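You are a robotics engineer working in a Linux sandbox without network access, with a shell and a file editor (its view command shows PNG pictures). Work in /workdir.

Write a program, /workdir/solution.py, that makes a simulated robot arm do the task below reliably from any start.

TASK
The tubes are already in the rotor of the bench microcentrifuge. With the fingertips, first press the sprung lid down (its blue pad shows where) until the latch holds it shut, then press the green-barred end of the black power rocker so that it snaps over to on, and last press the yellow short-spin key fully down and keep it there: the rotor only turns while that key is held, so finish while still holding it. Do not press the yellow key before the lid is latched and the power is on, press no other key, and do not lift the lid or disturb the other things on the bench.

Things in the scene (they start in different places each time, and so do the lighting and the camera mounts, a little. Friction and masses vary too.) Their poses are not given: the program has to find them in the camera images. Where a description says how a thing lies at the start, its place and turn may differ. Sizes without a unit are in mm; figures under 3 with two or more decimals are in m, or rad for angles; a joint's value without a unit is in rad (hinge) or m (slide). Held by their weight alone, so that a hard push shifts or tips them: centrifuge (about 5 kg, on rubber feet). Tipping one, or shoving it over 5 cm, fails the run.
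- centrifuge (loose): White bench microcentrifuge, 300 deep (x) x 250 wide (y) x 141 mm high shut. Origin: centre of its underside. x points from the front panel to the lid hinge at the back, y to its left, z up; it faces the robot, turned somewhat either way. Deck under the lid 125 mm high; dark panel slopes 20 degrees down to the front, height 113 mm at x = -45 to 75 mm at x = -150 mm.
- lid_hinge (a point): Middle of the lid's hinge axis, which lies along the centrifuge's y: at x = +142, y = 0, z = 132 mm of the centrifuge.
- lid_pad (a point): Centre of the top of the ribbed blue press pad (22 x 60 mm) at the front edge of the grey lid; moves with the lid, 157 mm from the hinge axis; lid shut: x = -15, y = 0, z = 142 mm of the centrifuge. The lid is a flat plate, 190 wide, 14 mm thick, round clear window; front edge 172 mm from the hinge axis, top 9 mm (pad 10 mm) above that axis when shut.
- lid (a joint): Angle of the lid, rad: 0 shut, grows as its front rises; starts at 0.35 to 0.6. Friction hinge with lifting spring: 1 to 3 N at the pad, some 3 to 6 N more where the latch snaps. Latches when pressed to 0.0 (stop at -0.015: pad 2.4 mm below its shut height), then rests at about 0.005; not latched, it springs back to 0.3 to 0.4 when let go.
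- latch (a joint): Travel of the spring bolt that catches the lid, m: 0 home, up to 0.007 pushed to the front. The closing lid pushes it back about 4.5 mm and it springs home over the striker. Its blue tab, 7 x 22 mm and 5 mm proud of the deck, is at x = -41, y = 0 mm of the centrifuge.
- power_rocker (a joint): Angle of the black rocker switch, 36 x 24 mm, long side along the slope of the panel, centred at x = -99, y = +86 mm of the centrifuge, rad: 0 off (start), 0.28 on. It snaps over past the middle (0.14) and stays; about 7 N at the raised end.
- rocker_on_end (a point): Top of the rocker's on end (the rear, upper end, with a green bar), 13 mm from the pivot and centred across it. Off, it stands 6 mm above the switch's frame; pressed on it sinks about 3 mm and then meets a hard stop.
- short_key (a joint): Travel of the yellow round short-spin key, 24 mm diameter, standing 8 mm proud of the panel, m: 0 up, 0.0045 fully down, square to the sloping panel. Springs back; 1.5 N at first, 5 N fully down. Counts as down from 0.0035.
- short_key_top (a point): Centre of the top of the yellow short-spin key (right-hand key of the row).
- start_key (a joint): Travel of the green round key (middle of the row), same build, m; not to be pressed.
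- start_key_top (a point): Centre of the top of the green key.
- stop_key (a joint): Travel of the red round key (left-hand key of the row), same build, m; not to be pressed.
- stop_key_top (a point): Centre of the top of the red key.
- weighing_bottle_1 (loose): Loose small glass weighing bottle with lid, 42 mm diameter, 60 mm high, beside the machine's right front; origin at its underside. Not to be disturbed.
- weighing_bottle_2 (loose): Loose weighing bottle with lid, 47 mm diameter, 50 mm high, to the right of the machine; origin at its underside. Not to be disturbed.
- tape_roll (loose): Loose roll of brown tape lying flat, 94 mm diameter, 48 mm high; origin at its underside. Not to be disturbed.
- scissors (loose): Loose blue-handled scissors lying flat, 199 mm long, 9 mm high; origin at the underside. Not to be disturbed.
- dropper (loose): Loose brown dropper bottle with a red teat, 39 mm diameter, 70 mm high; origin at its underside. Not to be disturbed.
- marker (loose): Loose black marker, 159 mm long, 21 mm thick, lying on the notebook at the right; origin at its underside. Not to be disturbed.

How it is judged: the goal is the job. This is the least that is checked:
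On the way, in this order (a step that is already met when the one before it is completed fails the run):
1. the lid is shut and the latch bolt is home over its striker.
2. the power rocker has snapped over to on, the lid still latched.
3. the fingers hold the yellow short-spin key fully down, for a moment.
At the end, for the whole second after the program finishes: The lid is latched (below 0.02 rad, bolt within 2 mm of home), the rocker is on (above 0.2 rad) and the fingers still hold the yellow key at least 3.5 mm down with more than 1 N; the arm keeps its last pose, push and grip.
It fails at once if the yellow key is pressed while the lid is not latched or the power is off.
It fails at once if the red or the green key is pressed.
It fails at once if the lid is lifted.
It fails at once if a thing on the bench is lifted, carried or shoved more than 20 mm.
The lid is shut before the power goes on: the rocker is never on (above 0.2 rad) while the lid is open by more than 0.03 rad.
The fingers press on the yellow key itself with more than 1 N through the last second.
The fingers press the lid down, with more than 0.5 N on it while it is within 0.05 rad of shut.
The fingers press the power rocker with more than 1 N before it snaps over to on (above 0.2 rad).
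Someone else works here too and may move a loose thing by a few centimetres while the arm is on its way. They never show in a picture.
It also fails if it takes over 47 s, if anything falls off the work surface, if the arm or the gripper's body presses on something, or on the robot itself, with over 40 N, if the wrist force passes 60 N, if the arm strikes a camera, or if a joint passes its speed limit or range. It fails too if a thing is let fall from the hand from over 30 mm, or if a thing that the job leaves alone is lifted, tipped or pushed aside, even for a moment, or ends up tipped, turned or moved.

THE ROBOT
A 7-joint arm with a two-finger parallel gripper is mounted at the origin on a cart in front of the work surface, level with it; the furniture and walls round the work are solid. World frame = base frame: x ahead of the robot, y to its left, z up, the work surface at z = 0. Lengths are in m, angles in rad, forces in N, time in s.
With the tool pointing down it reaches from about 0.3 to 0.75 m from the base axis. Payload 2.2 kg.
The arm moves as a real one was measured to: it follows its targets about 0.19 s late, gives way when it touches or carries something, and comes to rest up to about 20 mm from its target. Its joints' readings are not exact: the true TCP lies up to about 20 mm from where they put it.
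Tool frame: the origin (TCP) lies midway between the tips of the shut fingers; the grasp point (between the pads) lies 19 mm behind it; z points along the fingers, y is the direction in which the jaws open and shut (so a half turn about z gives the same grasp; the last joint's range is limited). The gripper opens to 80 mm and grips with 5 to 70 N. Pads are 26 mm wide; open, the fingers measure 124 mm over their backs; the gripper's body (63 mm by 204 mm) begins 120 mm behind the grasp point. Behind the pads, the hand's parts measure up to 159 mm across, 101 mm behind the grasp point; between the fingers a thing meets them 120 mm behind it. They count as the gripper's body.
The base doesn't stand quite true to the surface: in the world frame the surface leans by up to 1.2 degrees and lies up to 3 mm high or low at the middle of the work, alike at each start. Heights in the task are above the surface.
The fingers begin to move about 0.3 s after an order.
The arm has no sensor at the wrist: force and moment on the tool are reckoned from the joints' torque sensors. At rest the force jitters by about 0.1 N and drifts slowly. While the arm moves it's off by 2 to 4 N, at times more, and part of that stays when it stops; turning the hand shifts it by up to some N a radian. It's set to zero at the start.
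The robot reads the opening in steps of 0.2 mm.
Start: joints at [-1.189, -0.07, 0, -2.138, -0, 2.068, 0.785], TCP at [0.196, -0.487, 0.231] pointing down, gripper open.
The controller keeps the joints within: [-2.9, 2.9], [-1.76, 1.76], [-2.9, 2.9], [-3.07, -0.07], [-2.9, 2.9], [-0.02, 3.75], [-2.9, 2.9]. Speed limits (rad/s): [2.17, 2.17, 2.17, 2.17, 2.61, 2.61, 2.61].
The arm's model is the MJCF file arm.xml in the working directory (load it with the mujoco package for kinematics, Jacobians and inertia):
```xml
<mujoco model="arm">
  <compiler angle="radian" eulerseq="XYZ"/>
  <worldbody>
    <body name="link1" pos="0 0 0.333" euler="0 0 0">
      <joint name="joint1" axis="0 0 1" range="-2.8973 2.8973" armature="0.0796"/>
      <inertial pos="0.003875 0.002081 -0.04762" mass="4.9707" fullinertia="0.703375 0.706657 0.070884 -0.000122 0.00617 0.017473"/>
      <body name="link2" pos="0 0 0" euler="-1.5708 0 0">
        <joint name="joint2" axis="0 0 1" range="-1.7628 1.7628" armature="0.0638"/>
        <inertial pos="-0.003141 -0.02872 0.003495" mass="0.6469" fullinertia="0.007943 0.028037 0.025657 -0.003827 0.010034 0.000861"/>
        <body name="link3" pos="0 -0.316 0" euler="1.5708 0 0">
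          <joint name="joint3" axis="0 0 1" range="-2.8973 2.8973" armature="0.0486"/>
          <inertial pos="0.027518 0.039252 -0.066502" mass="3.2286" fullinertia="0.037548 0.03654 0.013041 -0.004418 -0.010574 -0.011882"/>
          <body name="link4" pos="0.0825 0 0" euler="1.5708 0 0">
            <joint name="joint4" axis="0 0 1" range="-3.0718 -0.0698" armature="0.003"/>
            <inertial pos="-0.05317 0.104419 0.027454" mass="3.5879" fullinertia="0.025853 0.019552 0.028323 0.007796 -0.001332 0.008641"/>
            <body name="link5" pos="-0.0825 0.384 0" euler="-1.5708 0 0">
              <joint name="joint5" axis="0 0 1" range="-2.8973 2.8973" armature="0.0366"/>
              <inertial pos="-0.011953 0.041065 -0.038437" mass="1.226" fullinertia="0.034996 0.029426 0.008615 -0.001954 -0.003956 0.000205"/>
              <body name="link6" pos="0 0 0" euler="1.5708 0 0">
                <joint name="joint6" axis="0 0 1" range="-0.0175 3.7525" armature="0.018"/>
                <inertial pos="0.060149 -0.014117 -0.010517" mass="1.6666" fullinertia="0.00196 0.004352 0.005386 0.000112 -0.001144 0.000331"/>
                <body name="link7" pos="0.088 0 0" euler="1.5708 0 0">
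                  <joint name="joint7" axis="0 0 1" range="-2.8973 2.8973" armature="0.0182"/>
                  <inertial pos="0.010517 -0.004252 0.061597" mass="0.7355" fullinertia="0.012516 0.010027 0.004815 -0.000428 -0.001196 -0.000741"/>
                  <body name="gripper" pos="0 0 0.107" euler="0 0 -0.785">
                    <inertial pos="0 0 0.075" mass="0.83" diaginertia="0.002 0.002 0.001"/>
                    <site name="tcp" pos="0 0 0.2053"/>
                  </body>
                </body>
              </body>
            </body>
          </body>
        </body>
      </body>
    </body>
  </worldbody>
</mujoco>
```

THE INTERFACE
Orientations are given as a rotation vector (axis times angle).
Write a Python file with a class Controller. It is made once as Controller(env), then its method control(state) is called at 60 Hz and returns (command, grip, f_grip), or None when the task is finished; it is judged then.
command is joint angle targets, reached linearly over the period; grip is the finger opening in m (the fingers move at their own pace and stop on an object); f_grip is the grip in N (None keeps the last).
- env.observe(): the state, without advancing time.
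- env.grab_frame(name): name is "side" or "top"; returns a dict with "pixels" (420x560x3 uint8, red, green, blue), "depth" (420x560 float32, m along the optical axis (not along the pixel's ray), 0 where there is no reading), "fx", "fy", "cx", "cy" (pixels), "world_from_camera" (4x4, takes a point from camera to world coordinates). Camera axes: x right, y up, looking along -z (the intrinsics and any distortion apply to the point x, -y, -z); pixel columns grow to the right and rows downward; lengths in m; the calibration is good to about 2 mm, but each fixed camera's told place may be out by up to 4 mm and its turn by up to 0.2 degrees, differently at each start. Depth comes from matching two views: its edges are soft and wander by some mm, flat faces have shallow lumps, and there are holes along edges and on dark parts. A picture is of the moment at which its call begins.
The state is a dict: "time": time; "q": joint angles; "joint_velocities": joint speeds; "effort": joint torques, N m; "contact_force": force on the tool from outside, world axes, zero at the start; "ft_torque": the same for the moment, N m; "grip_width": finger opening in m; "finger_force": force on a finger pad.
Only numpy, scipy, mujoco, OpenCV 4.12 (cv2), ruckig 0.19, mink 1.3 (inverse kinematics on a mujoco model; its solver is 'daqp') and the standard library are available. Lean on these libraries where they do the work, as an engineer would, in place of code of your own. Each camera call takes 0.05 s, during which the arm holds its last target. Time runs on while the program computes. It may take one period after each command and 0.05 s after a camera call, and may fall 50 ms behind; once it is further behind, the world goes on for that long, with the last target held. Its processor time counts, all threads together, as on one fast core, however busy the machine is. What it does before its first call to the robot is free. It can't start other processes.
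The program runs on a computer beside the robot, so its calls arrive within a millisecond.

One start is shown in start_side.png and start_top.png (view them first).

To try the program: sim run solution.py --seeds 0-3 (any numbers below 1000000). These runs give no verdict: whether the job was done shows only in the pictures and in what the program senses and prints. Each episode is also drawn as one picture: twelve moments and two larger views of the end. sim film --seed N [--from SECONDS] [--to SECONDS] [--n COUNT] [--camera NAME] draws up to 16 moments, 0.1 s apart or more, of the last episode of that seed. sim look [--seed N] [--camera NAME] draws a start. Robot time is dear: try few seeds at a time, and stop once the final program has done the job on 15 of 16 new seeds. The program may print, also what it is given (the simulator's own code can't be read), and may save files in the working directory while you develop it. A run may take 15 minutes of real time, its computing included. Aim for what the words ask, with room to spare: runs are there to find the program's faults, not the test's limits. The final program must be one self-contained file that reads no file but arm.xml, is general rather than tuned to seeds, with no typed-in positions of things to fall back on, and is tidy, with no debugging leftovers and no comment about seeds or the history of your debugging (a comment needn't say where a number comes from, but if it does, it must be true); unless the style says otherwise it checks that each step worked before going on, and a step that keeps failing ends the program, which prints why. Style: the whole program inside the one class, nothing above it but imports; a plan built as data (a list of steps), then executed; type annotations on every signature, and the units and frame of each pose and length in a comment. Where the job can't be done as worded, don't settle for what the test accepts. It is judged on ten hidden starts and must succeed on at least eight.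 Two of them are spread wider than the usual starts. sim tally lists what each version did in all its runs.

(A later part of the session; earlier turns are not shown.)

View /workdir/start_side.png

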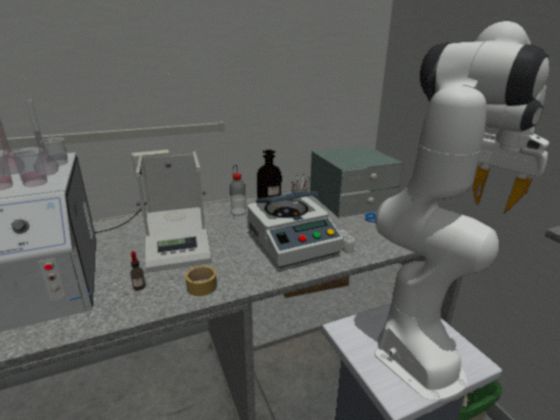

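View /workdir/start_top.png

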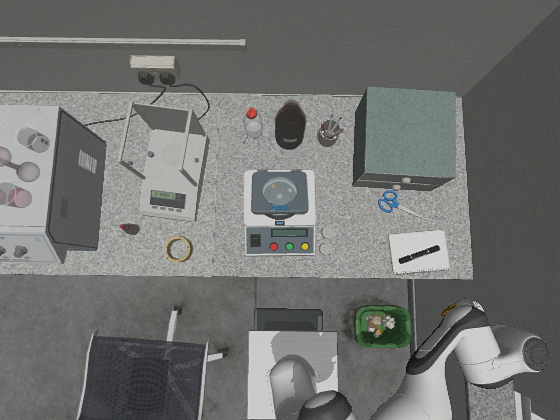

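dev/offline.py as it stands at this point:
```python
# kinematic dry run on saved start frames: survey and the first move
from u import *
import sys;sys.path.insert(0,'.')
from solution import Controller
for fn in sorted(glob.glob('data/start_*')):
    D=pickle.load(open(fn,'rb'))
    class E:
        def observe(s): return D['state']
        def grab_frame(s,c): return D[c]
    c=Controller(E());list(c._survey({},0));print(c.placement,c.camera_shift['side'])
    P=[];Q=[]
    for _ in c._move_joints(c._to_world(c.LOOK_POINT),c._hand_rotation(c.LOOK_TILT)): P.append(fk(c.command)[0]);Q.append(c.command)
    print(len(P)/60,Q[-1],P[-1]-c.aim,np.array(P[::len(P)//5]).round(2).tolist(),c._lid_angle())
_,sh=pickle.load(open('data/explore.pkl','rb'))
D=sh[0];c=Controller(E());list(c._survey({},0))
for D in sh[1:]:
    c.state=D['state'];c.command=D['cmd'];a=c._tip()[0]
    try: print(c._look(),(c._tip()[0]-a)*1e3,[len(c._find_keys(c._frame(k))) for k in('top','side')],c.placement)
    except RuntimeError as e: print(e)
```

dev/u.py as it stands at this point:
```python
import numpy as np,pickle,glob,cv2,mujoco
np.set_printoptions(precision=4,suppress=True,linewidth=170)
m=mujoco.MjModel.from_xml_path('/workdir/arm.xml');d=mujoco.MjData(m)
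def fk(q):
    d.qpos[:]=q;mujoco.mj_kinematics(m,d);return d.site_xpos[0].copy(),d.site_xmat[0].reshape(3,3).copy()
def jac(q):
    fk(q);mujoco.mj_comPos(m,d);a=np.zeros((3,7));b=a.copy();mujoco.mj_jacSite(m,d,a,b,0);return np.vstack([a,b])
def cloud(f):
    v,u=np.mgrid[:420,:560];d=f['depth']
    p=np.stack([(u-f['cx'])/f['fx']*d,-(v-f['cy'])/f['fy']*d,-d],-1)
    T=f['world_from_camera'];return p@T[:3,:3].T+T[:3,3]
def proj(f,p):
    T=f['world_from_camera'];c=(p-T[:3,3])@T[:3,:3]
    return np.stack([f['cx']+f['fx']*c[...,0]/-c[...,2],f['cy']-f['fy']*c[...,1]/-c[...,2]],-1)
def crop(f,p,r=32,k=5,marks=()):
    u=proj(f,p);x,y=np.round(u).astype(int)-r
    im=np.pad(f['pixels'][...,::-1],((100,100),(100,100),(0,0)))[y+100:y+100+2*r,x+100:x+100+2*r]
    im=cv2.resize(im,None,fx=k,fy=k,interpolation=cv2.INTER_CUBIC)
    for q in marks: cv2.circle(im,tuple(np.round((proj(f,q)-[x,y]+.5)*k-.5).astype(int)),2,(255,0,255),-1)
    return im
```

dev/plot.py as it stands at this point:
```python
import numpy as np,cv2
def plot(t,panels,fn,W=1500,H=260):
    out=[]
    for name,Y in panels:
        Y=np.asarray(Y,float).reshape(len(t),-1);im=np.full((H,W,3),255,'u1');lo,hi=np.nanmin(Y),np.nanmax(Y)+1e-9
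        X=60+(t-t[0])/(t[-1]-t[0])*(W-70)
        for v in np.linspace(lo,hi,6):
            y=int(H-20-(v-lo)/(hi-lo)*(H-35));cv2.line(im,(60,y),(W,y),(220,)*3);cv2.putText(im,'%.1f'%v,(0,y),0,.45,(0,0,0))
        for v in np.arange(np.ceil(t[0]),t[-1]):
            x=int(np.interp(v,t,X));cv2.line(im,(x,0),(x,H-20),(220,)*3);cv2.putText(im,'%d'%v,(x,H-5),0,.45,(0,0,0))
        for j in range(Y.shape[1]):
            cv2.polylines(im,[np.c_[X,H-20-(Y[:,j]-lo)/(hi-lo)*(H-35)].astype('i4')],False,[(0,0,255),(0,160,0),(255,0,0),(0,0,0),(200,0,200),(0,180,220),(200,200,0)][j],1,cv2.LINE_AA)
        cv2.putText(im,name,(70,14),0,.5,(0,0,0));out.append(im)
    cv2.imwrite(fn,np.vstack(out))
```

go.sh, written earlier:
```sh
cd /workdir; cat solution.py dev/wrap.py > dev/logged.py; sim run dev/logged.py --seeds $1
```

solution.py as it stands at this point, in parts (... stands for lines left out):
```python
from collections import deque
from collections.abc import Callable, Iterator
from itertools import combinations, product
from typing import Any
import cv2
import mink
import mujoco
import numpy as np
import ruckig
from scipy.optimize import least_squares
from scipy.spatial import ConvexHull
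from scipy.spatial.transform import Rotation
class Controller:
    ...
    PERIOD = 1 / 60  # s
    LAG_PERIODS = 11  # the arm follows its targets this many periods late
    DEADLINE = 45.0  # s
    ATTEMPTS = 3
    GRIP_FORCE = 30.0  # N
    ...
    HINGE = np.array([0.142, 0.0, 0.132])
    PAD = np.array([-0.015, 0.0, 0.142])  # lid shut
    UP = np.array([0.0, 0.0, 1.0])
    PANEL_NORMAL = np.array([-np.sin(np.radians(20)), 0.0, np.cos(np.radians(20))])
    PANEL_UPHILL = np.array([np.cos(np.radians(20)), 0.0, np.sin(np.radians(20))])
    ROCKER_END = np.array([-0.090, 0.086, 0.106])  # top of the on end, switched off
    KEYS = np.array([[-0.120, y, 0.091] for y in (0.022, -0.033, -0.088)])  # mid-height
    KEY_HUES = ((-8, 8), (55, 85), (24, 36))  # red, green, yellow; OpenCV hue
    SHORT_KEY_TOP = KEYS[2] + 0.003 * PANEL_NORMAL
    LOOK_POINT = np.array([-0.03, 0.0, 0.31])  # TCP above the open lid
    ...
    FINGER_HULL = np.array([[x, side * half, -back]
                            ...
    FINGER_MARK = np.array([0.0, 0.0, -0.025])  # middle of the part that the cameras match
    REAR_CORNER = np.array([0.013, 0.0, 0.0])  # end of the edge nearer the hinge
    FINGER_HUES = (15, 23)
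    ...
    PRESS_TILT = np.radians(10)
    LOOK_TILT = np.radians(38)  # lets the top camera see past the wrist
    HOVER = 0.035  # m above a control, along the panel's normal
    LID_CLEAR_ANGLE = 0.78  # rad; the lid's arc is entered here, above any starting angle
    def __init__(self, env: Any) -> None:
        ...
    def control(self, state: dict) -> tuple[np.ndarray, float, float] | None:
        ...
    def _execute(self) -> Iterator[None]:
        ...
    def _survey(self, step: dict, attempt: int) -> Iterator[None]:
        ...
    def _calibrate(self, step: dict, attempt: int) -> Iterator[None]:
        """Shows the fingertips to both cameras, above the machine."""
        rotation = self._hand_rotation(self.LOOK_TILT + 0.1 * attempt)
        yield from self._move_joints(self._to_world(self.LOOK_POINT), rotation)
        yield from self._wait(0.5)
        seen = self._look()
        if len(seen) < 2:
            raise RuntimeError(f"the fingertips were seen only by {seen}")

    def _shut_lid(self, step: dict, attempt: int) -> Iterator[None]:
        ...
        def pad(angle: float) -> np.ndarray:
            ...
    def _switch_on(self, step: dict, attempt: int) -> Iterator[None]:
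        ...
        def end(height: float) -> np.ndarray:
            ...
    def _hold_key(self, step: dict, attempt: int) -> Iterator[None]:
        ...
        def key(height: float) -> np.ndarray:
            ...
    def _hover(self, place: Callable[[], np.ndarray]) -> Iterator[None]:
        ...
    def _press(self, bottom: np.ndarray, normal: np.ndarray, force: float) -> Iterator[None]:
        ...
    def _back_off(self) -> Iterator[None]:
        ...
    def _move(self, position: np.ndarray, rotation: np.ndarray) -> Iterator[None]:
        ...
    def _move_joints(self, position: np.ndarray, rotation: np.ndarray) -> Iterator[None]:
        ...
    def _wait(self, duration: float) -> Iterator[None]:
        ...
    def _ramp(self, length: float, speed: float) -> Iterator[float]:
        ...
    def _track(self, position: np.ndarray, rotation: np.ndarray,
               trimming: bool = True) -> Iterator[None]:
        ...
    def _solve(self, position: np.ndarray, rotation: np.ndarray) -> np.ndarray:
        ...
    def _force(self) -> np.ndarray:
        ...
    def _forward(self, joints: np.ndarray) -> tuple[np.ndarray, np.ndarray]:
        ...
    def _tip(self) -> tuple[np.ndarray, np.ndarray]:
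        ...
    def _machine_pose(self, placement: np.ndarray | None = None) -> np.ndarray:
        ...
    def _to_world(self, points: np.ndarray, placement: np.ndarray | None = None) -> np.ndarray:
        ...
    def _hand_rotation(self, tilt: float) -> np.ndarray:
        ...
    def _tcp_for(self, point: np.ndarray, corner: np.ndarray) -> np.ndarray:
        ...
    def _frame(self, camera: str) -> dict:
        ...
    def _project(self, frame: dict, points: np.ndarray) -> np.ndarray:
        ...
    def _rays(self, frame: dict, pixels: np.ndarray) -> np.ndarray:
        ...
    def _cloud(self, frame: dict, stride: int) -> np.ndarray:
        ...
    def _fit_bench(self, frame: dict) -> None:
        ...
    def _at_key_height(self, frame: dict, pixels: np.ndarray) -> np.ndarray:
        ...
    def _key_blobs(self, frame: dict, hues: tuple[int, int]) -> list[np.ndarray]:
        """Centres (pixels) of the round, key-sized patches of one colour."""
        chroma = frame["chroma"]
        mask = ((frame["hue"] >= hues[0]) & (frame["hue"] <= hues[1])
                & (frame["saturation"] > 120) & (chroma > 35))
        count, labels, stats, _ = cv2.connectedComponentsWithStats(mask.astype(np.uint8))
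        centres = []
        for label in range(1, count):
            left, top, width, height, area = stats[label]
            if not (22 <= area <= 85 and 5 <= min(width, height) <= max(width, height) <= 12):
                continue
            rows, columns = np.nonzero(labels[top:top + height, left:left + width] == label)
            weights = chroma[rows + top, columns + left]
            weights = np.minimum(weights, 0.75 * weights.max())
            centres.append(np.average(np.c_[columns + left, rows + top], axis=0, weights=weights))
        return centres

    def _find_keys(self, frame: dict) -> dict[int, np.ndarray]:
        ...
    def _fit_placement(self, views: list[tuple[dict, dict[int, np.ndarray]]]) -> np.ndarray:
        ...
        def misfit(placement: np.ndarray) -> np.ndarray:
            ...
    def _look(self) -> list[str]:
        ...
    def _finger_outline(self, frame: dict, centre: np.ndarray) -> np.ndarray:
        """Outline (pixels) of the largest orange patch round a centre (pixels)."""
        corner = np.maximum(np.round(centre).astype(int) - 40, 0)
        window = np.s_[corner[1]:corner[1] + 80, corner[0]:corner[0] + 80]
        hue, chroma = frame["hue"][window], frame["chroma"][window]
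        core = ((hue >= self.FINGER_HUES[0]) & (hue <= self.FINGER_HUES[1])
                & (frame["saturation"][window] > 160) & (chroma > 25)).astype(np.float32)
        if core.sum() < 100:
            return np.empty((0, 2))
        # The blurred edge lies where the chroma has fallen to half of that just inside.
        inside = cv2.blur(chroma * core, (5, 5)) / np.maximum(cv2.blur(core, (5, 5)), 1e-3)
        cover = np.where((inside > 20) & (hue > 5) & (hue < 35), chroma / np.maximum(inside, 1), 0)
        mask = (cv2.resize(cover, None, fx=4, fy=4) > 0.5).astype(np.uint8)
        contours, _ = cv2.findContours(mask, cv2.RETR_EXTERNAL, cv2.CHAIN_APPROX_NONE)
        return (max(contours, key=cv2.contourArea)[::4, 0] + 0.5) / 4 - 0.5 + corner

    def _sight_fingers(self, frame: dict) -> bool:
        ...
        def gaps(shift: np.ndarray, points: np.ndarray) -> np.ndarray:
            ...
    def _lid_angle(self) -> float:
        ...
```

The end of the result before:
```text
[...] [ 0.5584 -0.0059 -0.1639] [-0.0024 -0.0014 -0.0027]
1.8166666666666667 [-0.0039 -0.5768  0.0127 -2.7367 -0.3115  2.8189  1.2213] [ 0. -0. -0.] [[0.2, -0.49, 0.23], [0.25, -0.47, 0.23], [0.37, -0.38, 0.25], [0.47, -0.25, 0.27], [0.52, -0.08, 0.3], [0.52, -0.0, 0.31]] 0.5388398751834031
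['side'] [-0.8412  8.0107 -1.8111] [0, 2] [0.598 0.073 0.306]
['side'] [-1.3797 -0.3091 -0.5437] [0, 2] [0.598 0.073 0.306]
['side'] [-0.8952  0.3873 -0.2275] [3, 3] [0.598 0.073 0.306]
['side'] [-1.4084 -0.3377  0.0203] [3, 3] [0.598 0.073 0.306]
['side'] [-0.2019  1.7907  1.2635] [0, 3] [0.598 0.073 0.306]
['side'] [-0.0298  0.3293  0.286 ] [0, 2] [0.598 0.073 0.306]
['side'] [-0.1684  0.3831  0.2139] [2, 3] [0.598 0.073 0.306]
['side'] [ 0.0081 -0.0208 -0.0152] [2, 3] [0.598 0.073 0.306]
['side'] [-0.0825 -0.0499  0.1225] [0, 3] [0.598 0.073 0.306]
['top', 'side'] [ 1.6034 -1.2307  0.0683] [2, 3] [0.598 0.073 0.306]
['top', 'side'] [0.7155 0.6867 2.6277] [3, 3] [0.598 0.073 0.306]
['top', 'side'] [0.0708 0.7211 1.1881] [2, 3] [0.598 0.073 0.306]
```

```bash
cd /workdir; python - <<'E'
s=open('solution.py').read()
s=s.replace('''        rotation = self._hand_rotation(self.LOOK_TILT + 0.1 * attempt)
''','''        if not attempt:
            yield from self._move_joints(self.aim + [0.0, 0.0, 0.14], self.aim_rotation)
        rotation = self._hand_rotation(self.LOOK_TILT + 0.1 * attempt)
''')
s=s.replace("(chroma > 35))","(chroma > 25))")
open('solution.py','w').write(s)
E
python dev/offline.py | tail -12; sh dev/go.sh 0
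```

```text
['side'] [-0.7774  7.951  -1.6738] [0, 3] [0.5979 0.073  0.3063]
['side'] [-1.3917 -0.3041 -0.5477] [0, 3] [0.5979 0.073  0.3063]
['side'] [-0.8869  0.3701 -0.2287] [3, 3] [0.5979 0.073  0.3063]
['side'] [-1.4366 -0.3514  0.0244] [3, 3] [0.5979 0.073  0.3063]
['side'] [-0.1987  1.776   1.2546] [0, 3] [0.5979 0.073  0.3063]
['side'] [-0.0277  0.325   0.2837] [0, 3] [0.5979 0.073  0.3063]
['side'] [-0.1737  0.3958  0.2221] [2, 3] [0.5979 0.073  0.3063]
['side'] [ 0.0061 -0.0161 -0.0124] [2, 3] [0.5979 0.073  0.3063]
['side'] [-0.0809 -0.0489  0.1203] [0, 3] [0.5979 0.073  0.3063]
['top', 'side'] [ 1.5765 -1.1531  0.0842] [2, 3] [0.5979 0.073  0.3063]
['top', 'side'] [0.711  0.6909 2.7444] [3, 3] [0.5979 0.073  0.3063]
['top', 'side'] [0.078  0.7441 1.2003] [2, 3] [0.5979 0.073  0.3063]
seed 0: ran (29.87 s, 0.15 s of it while the program computed)
  peaks (forces smoothed over 0.04 s; joint_speed as a share of its limit): {'wrist_N': 17.38, 'joint_speed': 0.48}
  printed:
    0.1 s, done: find the centrifuge
      look t=3.5 ['top', 'side'] upd [-3.1  6.2 -2.4] off [-3.2  6.3 -4.4] err [ 3.7  1.2 -3.5] [0.598 0.073 0.306] [0, 3]
    3.5 s, done: find the fingertips
      look t=5.4 ['side'] upd [ 1.4  3.3 -4.2] off [-2.5 10.6 -7.9] err [17.1  1.5 -7.4] [0.598 0.073 0.306] [3, 3]
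      look t=6.4 ['side'] upd [-0.2  0.5 -0.8] off [-2.2 11.1 -8.2] err [10.6  2.4  0.3] [0.598 0.073 0.306] [3, 3]
      look t=7.2 ['side'] upd [-1.5  0.1  0.1] off [-2.  11.4 -8.3] err [0.2 0.3 0.4] [0.598 0.073 0.306] [3, 3]
      press end err [-3.4 -0.4 -9.5] F [-7.   1.9 16. ] q4 -2.23 None
      look t=15.1 ['top', 'side'] upd [-0.1 -0.1  0.8] off [-3.5  5.3 -6.8] err [-7.5 -1.   2.6] [0.598 0.073 0.306] [0, 3]
      lid -0.019
    15.1 s, done: latch the lid
      look t=17.1 ['side'] upd [-0.3 -0.7  0.5] off [-5.   5.6 -5.6] err [-2.5  2.7  0.3] [0.598 0.073 0.306] [2, 3]
      press end err [ 3.6 -1.6 -2.4] F [-11.   -0.2  15.4] q4 -2.59 None
      look t=21.7 ['side'] upd [-0.3 -0.4  0.4] off [-5.5  5.6 -5.3] err [11.6  4.3 -5.5] [0.598 0.073 0.306] [0, 3]
    21.7 s, done: switch the power on
      look t=23.8 ['side'] upd [ 1.7 -0.3  0.2] off [-2.9  7.1 -4.8] err [-2.9 -3.5  0.3] [0.598 0.073 0.306] [3, 3]
      press end err [ 1.8  0.1 -3.9] F [-6.2 -1.7 10.2] q4 -2.54 None
    28.3 s, done: hold the short-spin key
      key 70105aad
seed 0 drawn, picture: /workdir/pics/film_8_0.png
1 run
```

View /workdir/pics/film_8_0.png

```bash
cd /workdir; cat > dev/v6.py <<'E'
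from u import *
from plot import plot
import sys
log,sh,ev=pickle.load(open(f'data/run_{sys.argv[1]}.pkl','rb'))
log=[l for l in log if l['time']>3]
t=np.array([l['time'] for l in log]);g=lambda k:np.array([l[k] for l in log]);M=log[-1]['M']
loc=lambda p:(p-M[:3,3])@M[:3,:3]*1e3
plot(t,[('p',np.c_[loc(g('tip')),loc(g('aim'))]),('err',(g('tip')-g('aim')[np.r_[[0]*11,:len(t)-11]])@M[:3,:3]*1e3),('trim',g('trim')@M[:3,:3]*1e3),('F',g('F')@M[:3,:3])],'/tmp/a.png')
pan=[]
for t0,t1,b,n in ev:
    m=(t>t0)&(t<t1+.3);h=((g('tip')[m]-b)@n*1e3);f=((g('contact_force')[m]-g('contact_force')[m][:10].mean(0))@n)
    plot(t[m],[('h,F,lat',np.c_[h.clip(-20,15),f,(g('tip')[m]-b)@np.cross(M[:3,1],n)*1e3,(g('tip')[m]-b)@M[:3,1]*1e3])],'/tmp/c.png',H=400);pan.append(cv2.imread('/tmp/c.png'))
cv2.imwrite('/tmp/c.png',np.vstack(pan))
ims=[crop(s['f'],M[:3,:3]@[-.04,0,.12]+M[:3,3],r=50,k=3) for s in sh]
ims+=[ims[0]*0]*(-len(ims)%6)
cv2.imwrite('/tmp/b.png',np.vstack([np.hstack(ims[i:i+6]) for i in range(0,len(ims),6)]))
E
python dev/v6.py 70105aad
```

View /tmp/a.png

View /tmp/b.png

View /tmp/c.png

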